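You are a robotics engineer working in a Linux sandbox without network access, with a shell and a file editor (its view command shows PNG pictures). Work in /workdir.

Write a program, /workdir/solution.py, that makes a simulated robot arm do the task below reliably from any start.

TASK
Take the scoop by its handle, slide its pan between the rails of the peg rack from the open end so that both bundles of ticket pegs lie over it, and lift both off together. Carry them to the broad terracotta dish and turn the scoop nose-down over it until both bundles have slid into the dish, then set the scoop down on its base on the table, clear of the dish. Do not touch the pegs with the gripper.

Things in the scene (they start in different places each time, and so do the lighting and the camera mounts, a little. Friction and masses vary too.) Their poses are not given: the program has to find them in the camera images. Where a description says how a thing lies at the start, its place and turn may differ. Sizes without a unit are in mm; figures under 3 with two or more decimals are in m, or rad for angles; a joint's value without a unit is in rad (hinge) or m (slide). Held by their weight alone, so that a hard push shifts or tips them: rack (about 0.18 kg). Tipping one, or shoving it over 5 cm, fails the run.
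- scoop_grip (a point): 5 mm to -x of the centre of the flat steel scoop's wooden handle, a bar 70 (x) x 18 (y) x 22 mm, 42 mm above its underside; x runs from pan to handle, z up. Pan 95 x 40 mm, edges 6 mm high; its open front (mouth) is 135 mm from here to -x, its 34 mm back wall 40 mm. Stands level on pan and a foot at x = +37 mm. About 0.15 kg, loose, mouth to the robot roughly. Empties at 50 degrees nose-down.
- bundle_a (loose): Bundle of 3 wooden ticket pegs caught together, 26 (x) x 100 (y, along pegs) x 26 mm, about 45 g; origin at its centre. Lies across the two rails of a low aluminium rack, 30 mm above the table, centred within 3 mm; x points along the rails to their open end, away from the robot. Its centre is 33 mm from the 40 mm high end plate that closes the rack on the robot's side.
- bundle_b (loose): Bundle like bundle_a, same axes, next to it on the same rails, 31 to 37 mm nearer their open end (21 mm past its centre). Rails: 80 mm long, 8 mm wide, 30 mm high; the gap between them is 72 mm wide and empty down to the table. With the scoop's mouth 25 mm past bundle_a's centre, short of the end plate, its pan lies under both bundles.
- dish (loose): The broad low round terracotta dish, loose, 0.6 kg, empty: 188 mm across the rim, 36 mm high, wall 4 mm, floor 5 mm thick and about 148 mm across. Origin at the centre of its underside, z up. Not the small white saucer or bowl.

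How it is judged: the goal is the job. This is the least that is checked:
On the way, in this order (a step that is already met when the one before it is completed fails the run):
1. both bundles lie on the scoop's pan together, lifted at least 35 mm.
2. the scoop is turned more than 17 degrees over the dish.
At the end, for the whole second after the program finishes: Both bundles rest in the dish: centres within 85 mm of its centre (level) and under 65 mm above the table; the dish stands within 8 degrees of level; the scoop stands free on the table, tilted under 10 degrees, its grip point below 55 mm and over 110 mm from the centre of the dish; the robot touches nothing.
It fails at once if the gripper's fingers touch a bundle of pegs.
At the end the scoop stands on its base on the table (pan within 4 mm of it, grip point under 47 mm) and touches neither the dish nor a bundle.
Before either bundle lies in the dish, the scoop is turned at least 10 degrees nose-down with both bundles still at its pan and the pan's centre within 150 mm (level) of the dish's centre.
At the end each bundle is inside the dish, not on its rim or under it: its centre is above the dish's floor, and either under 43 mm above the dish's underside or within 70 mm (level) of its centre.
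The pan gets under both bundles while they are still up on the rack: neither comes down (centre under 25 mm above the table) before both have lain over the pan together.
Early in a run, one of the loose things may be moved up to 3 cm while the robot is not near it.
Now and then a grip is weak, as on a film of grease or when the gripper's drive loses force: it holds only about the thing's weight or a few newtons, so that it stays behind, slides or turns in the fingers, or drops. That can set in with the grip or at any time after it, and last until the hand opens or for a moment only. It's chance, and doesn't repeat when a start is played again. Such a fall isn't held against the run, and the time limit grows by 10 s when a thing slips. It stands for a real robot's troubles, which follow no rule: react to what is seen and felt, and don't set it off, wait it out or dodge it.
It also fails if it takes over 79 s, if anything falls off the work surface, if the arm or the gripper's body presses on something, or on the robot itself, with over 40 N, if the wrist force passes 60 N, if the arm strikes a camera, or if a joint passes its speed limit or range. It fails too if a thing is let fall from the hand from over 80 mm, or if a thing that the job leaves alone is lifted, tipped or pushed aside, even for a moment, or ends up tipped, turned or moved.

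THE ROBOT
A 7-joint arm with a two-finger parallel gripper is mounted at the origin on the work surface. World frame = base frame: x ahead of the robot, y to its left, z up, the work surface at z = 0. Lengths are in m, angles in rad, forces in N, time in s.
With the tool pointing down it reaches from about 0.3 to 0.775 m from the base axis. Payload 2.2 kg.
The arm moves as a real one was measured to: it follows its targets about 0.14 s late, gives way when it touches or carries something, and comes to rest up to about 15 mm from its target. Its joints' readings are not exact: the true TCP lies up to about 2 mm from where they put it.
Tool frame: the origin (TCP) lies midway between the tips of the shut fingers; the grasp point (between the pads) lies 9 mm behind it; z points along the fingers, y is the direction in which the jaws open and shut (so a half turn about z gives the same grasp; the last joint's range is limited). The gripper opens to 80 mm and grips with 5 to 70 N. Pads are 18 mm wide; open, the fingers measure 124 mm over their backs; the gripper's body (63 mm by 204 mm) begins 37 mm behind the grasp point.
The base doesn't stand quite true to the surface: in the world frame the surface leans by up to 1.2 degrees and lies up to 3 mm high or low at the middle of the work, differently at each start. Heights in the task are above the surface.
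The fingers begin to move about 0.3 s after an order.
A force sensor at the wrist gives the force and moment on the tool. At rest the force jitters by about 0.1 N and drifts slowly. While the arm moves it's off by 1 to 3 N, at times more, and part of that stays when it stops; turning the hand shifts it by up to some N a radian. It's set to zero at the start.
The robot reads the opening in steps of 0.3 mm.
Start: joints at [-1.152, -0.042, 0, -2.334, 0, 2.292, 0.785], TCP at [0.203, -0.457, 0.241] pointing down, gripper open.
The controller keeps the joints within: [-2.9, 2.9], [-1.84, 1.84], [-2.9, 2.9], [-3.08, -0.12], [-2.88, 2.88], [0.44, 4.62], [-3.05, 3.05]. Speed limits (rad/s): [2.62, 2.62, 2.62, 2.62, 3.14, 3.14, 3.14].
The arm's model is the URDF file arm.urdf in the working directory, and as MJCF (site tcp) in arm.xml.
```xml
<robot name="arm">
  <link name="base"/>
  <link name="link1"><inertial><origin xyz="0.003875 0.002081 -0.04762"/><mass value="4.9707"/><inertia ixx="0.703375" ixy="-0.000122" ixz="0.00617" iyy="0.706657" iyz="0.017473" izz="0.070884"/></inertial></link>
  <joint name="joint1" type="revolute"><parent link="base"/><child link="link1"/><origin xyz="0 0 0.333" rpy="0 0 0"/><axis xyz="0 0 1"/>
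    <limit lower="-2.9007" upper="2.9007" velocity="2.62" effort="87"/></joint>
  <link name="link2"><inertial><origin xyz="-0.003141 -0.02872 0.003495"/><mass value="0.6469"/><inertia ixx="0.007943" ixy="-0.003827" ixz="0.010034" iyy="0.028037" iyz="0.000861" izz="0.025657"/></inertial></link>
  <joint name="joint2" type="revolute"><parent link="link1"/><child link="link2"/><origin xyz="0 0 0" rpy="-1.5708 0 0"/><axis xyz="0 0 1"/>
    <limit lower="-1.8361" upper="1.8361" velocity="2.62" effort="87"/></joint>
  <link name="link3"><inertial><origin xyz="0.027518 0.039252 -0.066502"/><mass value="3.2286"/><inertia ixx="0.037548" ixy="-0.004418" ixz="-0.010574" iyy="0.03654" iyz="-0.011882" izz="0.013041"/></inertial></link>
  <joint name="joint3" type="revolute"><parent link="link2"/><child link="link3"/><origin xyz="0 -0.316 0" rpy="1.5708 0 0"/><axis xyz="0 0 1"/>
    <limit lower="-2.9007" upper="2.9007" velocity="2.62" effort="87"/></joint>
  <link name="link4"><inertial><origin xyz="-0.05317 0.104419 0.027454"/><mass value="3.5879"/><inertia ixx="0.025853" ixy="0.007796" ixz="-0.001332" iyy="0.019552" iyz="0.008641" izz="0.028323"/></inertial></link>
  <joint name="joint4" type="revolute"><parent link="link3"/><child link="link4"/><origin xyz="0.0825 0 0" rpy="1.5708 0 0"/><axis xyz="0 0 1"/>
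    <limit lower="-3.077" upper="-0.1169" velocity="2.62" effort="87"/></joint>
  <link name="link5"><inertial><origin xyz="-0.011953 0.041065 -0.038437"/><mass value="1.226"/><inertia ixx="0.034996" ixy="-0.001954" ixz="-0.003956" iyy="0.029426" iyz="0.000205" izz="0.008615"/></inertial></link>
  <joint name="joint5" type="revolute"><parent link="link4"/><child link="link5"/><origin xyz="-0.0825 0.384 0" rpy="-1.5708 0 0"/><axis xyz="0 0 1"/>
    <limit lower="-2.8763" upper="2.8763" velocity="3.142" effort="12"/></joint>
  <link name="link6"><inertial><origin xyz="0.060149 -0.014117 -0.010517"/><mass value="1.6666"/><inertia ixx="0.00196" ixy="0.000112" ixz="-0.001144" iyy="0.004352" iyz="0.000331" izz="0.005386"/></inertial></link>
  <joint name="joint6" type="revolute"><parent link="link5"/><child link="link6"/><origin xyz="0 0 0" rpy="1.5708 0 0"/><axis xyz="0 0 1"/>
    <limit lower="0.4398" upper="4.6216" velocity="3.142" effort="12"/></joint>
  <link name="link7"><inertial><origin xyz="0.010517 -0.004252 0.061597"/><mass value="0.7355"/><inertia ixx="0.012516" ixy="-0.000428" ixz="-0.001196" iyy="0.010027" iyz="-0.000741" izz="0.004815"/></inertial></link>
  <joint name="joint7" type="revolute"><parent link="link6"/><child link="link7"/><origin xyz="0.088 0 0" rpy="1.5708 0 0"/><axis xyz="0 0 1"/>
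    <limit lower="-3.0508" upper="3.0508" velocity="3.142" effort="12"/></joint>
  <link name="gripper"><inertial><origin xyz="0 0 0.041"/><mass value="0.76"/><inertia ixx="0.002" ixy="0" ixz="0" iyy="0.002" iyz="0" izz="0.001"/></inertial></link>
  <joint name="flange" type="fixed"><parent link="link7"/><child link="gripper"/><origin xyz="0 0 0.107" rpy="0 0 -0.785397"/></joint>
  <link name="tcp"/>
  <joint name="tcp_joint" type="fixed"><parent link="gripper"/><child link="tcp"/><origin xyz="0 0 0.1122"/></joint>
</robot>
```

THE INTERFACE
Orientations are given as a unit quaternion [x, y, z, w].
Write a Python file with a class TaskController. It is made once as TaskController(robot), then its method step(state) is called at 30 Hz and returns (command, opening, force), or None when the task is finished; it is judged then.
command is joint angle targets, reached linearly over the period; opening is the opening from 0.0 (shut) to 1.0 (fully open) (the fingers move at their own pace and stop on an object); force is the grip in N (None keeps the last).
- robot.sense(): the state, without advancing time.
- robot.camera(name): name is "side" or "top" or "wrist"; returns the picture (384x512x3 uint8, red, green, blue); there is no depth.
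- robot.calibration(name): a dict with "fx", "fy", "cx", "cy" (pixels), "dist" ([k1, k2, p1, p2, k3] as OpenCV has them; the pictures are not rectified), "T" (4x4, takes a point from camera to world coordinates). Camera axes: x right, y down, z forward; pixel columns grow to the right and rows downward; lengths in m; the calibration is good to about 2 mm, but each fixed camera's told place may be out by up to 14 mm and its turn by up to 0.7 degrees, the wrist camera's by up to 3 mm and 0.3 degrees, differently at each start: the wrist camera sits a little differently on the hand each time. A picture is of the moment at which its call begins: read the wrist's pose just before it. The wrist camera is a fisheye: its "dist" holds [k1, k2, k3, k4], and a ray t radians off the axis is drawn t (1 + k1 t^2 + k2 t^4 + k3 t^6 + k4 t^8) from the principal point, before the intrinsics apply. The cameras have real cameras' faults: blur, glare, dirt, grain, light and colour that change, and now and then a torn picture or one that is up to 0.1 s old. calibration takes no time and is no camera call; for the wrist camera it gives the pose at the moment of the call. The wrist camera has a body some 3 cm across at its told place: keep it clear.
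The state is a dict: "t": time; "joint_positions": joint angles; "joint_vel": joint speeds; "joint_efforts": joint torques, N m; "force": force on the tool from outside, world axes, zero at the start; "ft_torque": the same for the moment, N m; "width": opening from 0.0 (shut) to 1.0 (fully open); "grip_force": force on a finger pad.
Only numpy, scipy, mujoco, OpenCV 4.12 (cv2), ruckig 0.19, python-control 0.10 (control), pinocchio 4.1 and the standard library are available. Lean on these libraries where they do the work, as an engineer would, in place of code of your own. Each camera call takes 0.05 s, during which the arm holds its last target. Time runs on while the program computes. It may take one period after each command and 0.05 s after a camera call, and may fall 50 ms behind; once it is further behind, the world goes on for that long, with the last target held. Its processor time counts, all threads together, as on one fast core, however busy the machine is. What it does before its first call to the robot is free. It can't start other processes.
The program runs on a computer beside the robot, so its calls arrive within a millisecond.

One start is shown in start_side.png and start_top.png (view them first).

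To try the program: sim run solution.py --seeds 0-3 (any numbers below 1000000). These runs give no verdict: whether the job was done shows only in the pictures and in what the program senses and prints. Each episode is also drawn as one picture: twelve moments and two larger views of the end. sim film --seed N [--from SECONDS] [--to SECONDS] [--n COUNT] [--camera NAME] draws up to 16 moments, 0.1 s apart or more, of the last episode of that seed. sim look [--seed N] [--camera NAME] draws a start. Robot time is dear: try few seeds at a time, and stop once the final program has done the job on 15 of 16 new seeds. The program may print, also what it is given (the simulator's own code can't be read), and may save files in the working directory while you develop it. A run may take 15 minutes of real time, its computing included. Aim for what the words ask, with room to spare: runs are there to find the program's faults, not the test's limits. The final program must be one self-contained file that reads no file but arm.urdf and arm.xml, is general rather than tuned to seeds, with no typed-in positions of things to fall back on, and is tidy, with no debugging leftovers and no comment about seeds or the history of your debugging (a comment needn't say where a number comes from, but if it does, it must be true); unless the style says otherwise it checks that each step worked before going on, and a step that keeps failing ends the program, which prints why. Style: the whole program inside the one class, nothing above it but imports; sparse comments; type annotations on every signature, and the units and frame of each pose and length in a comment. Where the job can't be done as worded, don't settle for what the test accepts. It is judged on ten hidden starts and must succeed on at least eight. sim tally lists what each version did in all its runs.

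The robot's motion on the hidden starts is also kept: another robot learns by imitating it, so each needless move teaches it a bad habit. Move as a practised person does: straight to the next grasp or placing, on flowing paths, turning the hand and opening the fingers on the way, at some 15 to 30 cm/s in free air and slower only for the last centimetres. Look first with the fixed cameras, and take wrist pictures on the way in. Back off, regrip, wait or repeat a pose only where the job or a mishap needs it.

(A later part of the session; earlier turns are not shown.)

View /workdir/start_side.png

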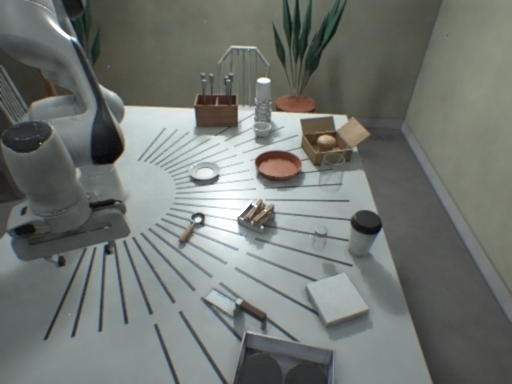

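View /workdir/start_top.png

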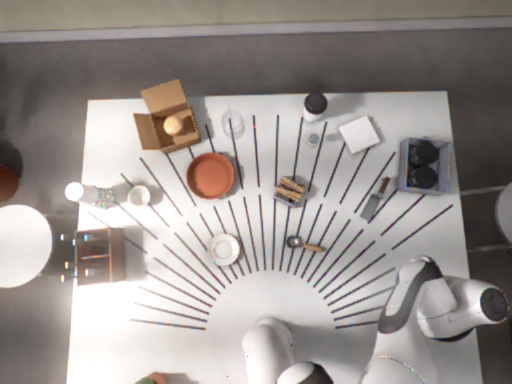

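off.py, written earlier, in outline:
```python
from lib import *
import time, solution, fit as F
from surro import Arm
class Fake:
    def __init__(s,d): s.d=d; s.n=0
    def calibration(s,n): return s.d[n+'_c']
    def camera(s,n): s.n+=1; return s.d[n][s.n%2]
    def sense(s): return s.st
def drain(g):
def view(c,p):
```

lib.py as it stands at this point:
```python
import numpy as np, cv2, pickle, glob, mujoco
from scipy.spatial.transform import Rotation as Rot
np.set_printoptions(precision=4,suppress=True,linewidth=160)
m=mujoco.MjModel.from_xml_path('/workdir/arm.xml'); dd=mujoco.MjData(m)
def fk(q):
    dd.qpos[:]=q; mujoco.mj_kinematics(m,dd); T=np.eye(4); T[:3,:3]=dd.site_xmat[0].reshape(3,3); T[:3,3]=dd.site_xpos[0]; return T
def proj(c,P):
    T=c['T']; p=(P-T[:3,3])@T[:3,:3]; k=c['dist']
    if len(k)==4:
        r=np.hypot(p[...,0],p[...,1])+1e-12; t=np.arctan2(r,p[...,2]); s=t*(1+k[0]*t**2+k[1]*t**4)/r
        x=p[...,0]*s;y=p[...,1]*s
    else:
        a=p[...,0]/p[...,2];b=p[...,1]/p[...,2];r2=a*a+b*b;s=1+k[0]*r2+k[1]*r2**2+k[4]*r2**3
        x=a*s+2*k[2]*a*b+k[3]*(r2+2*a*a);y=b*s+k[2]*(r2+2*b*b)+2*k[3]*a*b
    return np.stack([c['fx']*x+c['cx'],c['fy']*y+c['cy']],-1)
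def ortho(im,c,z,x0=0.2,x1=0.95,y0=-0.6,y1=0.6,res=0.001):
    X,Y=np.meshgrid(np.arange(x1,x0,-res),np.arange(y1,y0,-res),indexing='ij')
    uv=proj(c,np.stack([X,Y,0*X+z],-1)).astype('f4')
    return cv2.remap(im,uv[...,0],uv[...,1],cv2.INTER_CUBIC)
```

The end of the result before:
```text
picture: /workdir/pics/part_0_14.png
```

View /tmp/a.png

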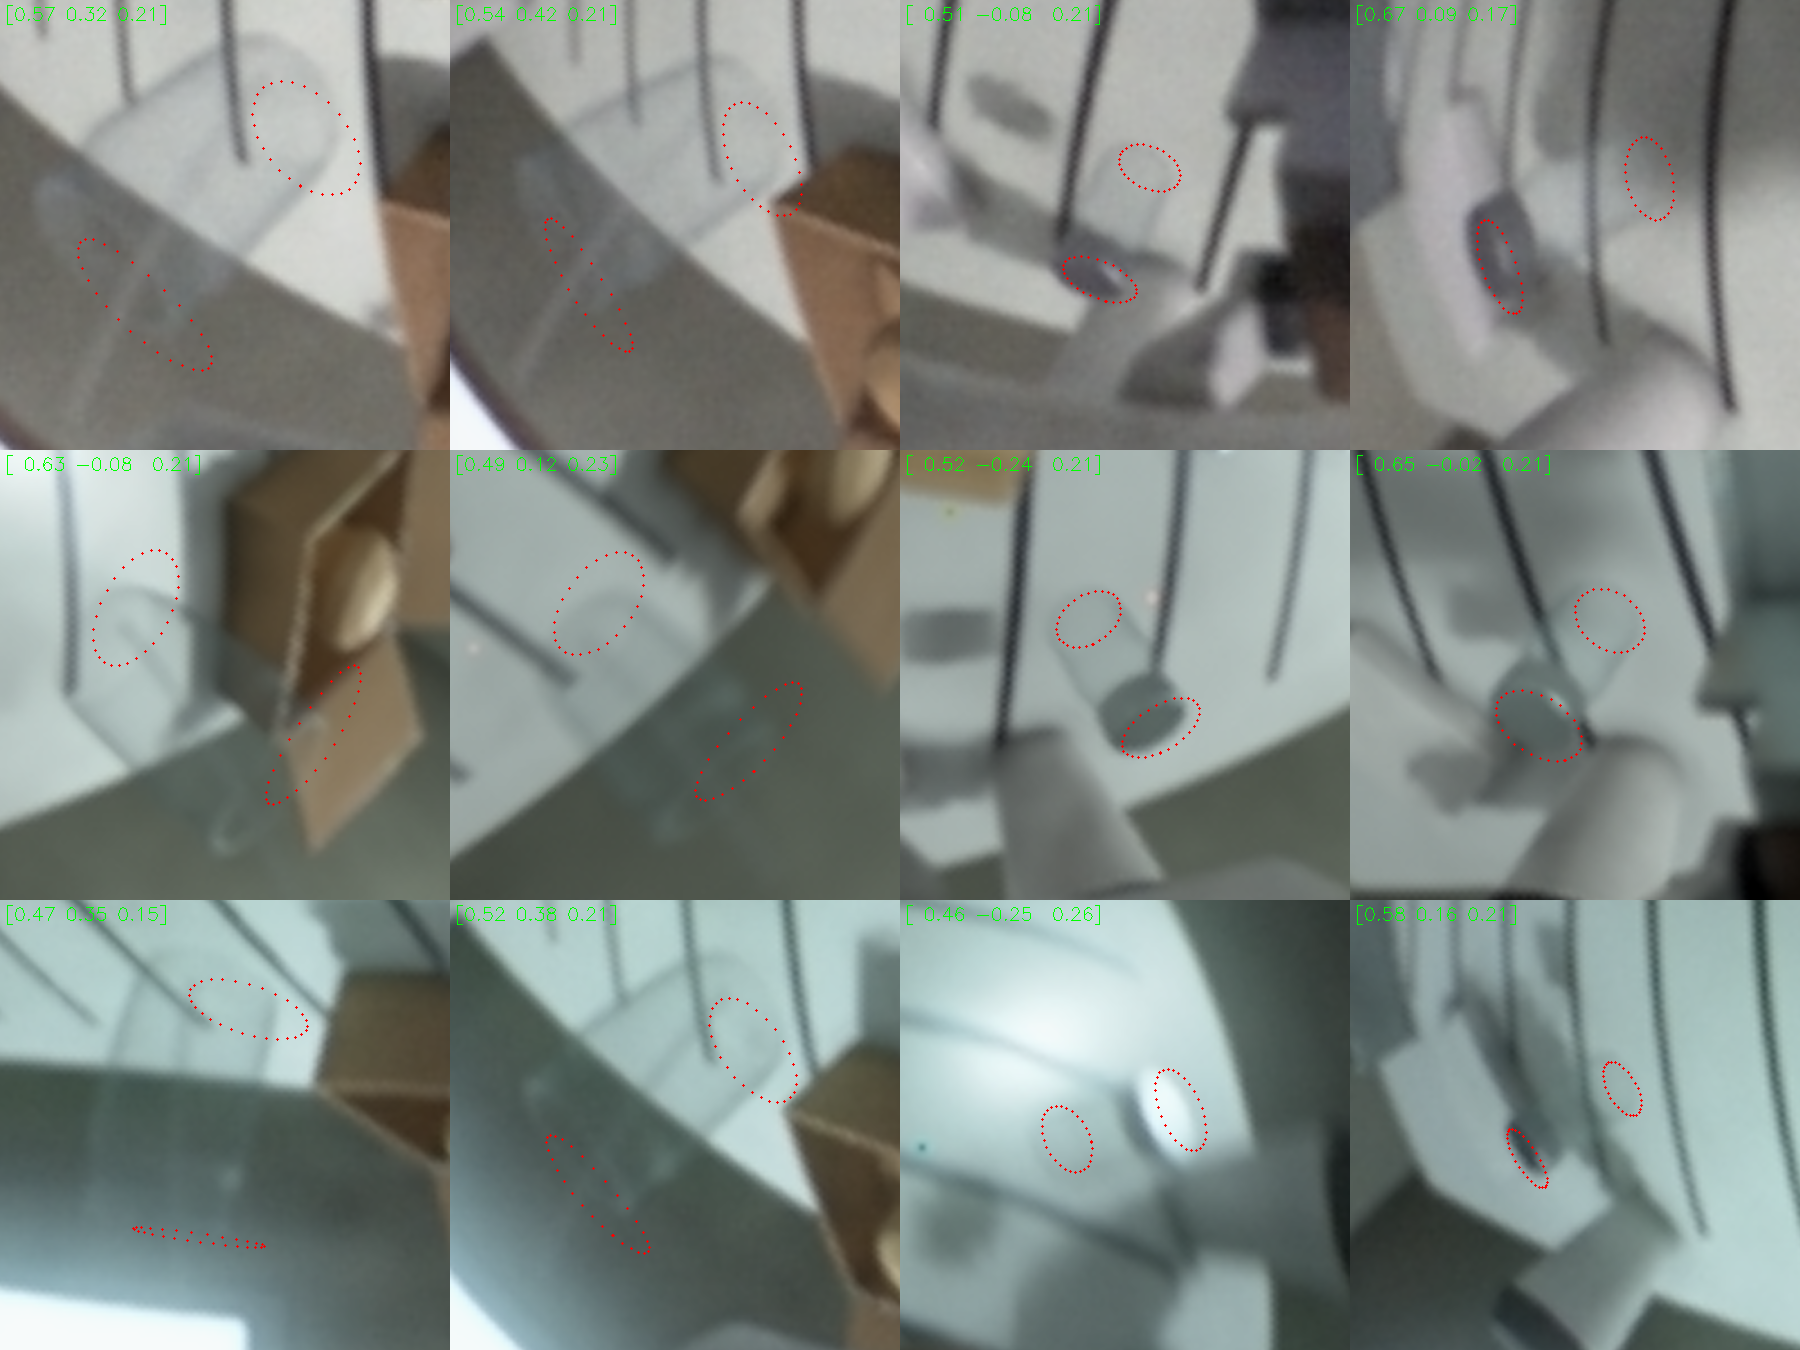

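```bash
cd /workdir; cat > inhand.py <<'E'
from off import *
c=TC(None); o=[];o2=[]
for f in sorted(glob.glob('data/r_*')):
    d=pickle.load(open(f,'rb')); P=[p for p in d['pics'] if p[3]=='wrist' and '_load' in p[4] and '_sight_rack' in p[4]][2:]
    R=[]
    for p in P:
        v=view(c,p); cam=dict(v.camera,T=np.linalg.inv(v.hand)@v.camera['T']); v=v._replace(camera=cam)
        pose,s=c._fit(v,np.zeros(6),[.003,.002,.003,.01,.02,0],c.PAN,c.HANDLE); R.append(np.r_[pose*1000,s])
    R=np.array(R); print(f[-8:],np.median(R,0).round(2),R.std(0).round(1))
    o.append(F.draw(p[0],cam,[np.r_[c.PAN,c.HANDLE]],np.zeros(6),z=4,half=(40,115)))
    P=[p for p in d['pics'] if p[3]=='wrist' and '_load' in p[4] and '_watch' in p[4]]
    p=min(P,key=lambda p:fk(p[2]['joint_positions'])[2,3])
    Q=[p for p in d['pics'] if p[3]=='wrist' and '_put_back' in p[4]]
    q=min(Q,key=lambda p:abs(abs(p[1]['T'][1,3]-d['rack'][1])-.1))
    o2.append(np.vstack([F.draw(*p[:2],[c.RACK,c.BUNDLES],d['rack'],z=3,half=(105,85)),F.draw(*q[:2],[c.RACK],d['rack'],z=7,half=(45,35))]))
cv2.imwrite('/tmp/a.png',np.hstack(o)[...,::-1]); cv2.imwrite('/tmp/b.png',np.vstack([np.hstack(o2[:3]),np.hstack(o2[3:6])])[...,::-1])
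E
python inhand.py
```

View /tmp/a.png

View /tmp/b.png

```text
8127.pkl [-1.45  1.44  4.56  1.43  0.27  0.    0.46] [ 0.9  0.8  2.5  8.  10.4  0.   0. ]
7134.pkl [ -1.33  -1.37   1.25 -14.63  20.33   0.     0.51] [ 1.2  0.6  1.7  8.7 20.8  0.   0. ]
2871.pkl [ 3.11  0.3   0.41  0.79 29.53  0.    0.48] [ 0.8  0.7  1.  10.1 12.7  0.   0. ]
8914.pkl [-0.93 -2.07 -1.52 -7.27  4.62  0.    0.52] [ 1.1  0.3  1.9 12.3 20.2  0.   0. ]
2626.pkl [ 0.44  0.03 -0.48  0.45  8.64  0.    0.53] [ 1.3  0.3  1.7  9.4 16.7  0.   0. ]
2736.pkl [ -0.4    0.87  -1.82 -14.36   5.22   0.     0.52] [ 1.2  0.4  2.4 10.4 17.2  0.   0. ]
```

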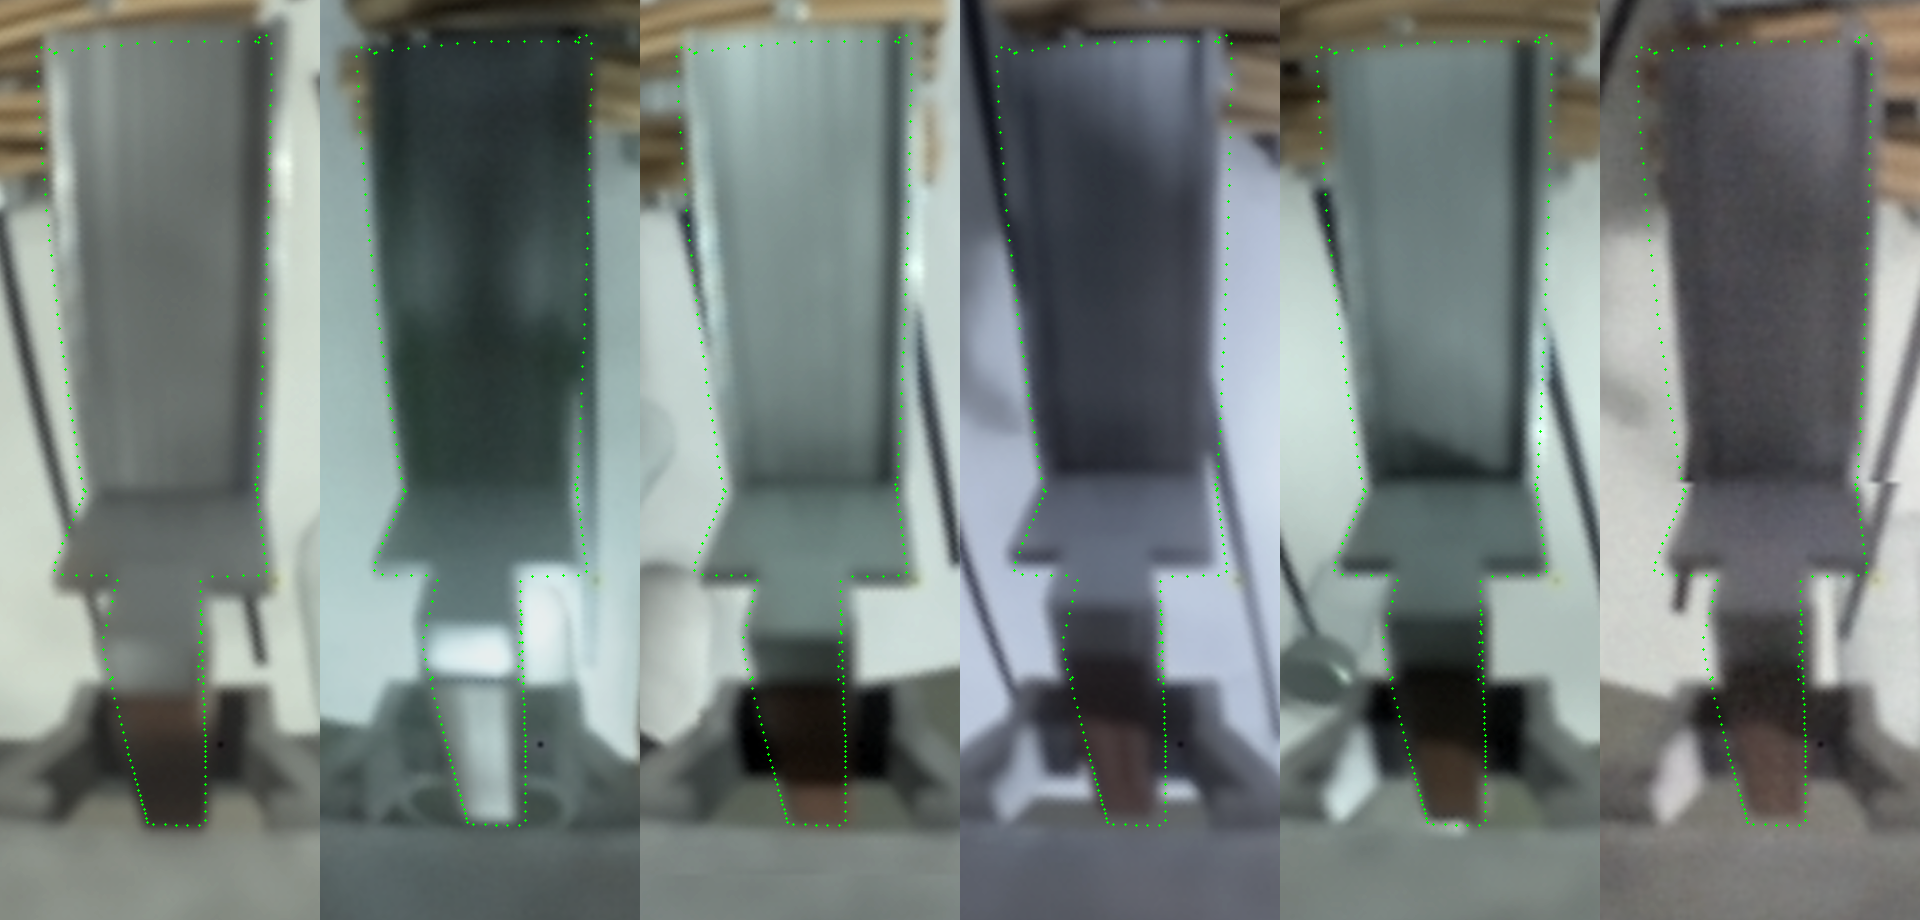

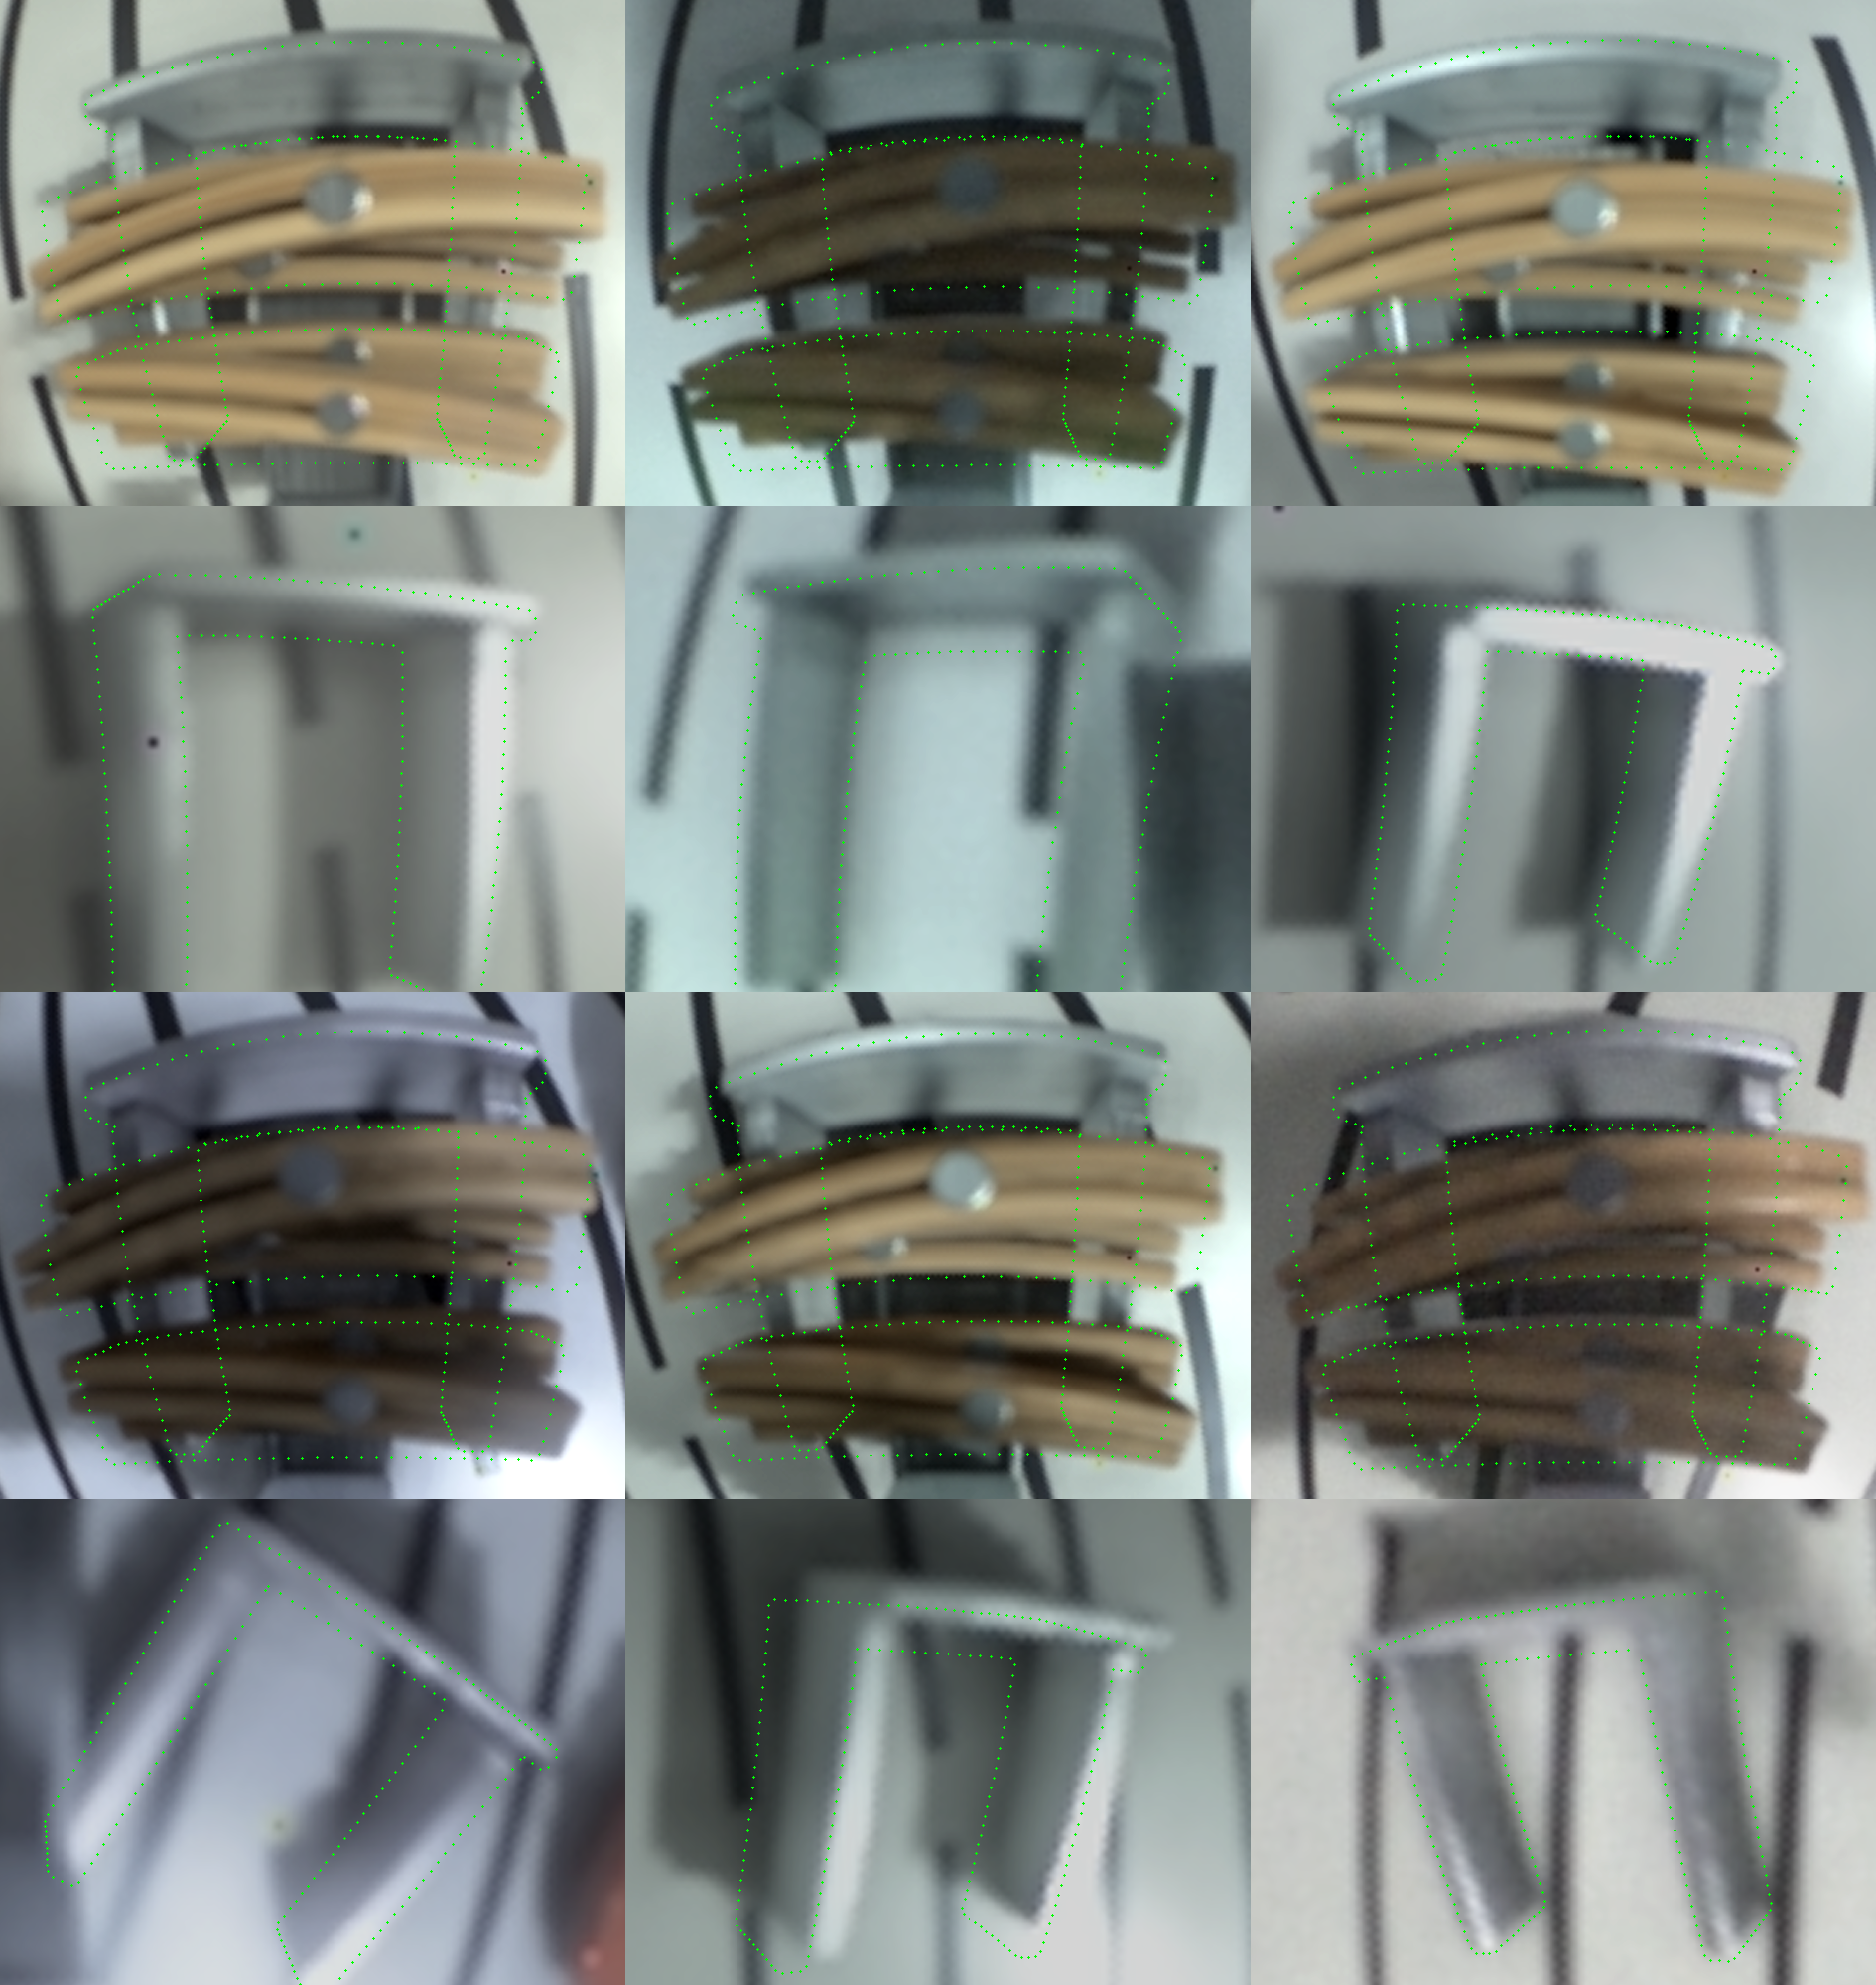

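```bash
cd /workdir; cat > clut2.py <<'E'
from lib import *
d=pickle.load(open(glob.glob(f'data/r_*2736.pkl')[0],'rb')); P=[p for p in d['pics'] if p[3]=='wrist']
A=[min(P,key=lambda p:abs(p[2]['t']-t)) for t in (7.7,12.2,15.75)]+[d['pics'][0]]
pickle.dump([a[1] for a in A],open('/tmp/c.pkl','wb')); o=[]
for p in A:
    c=(proj(p[1],np.array([.75,.41,.07]))-50).round(); print(c,p[1]['T'][:3,3]); o.append(cv2.warpAffine(p[0],np.array([[7,0,-c[0]*7],[0,7,-c[1]*7]],float),(700,700),flags=2))
cv2.imwrite('/tmp/a.png',np.vstack([np.hstack(o[:2]),np.hstack(o[2:])])[...,::-1])
E
python clut2.py
```

View /tmp/a.png

```text
[320. 168.] [0.6697 0.0878 0.2002]
[143. 176.] [0.5468 0.4052 0.2082]
[169. 183.] [0.5284 0.3562 0.2195]
[106.  74.] [0.31   0.0364 1.1975]
```

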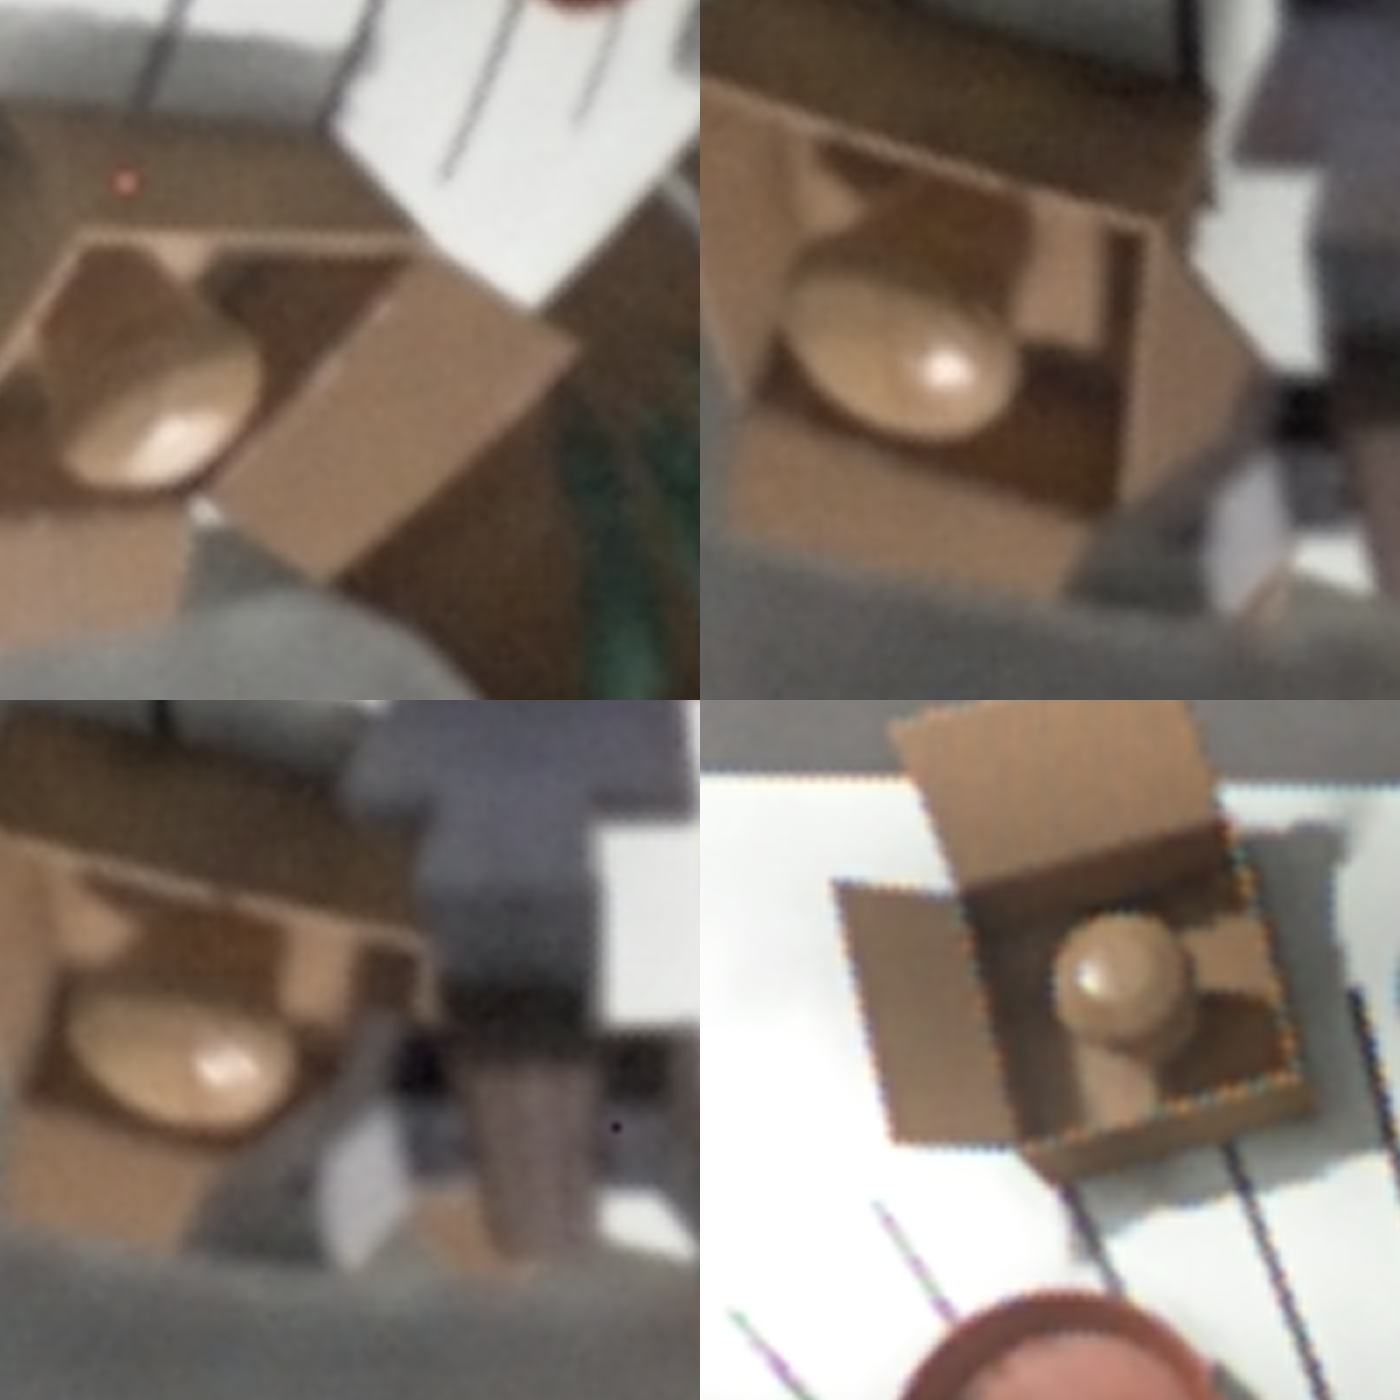

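```bash
cd /workdir; python -c "
from lib import *
from scipy.optimize import least_squares
C=pickle.load(open('/tmp/c.pkl','rb')); O=np.array([[320,168],[143,176],[169,183],[106,74]]); S=np.array([[0,0],[700,0],[0,700],[700,700]])
for name,obs in {'flap tip':{0:(580,345),1:(1272,372),3:(893,1140)},'corner top':{0:(420,240),1:(1155,222),2:(422,940),3:(1015,1143)},'corner2':{0:(80,235),3:(1297,1077)}}.items():
    r=least_squares(lambda p:np.concatenate([proj(C[i],p)-((np.array(u)-S[i])/7+O[i]) for i,u in obs.items()]),[.7,.45,.08]); print(name,r.x,abs(r.fun).max())
"
```

```text
flap tip [0.6855 0.454  0.1018] 6.266984217237365
corner top [0.7063 0.4164 0.0546] 3.474766132385696
corner2 [0.7553 0.2788 0.0483] 2.1546210508687267
```

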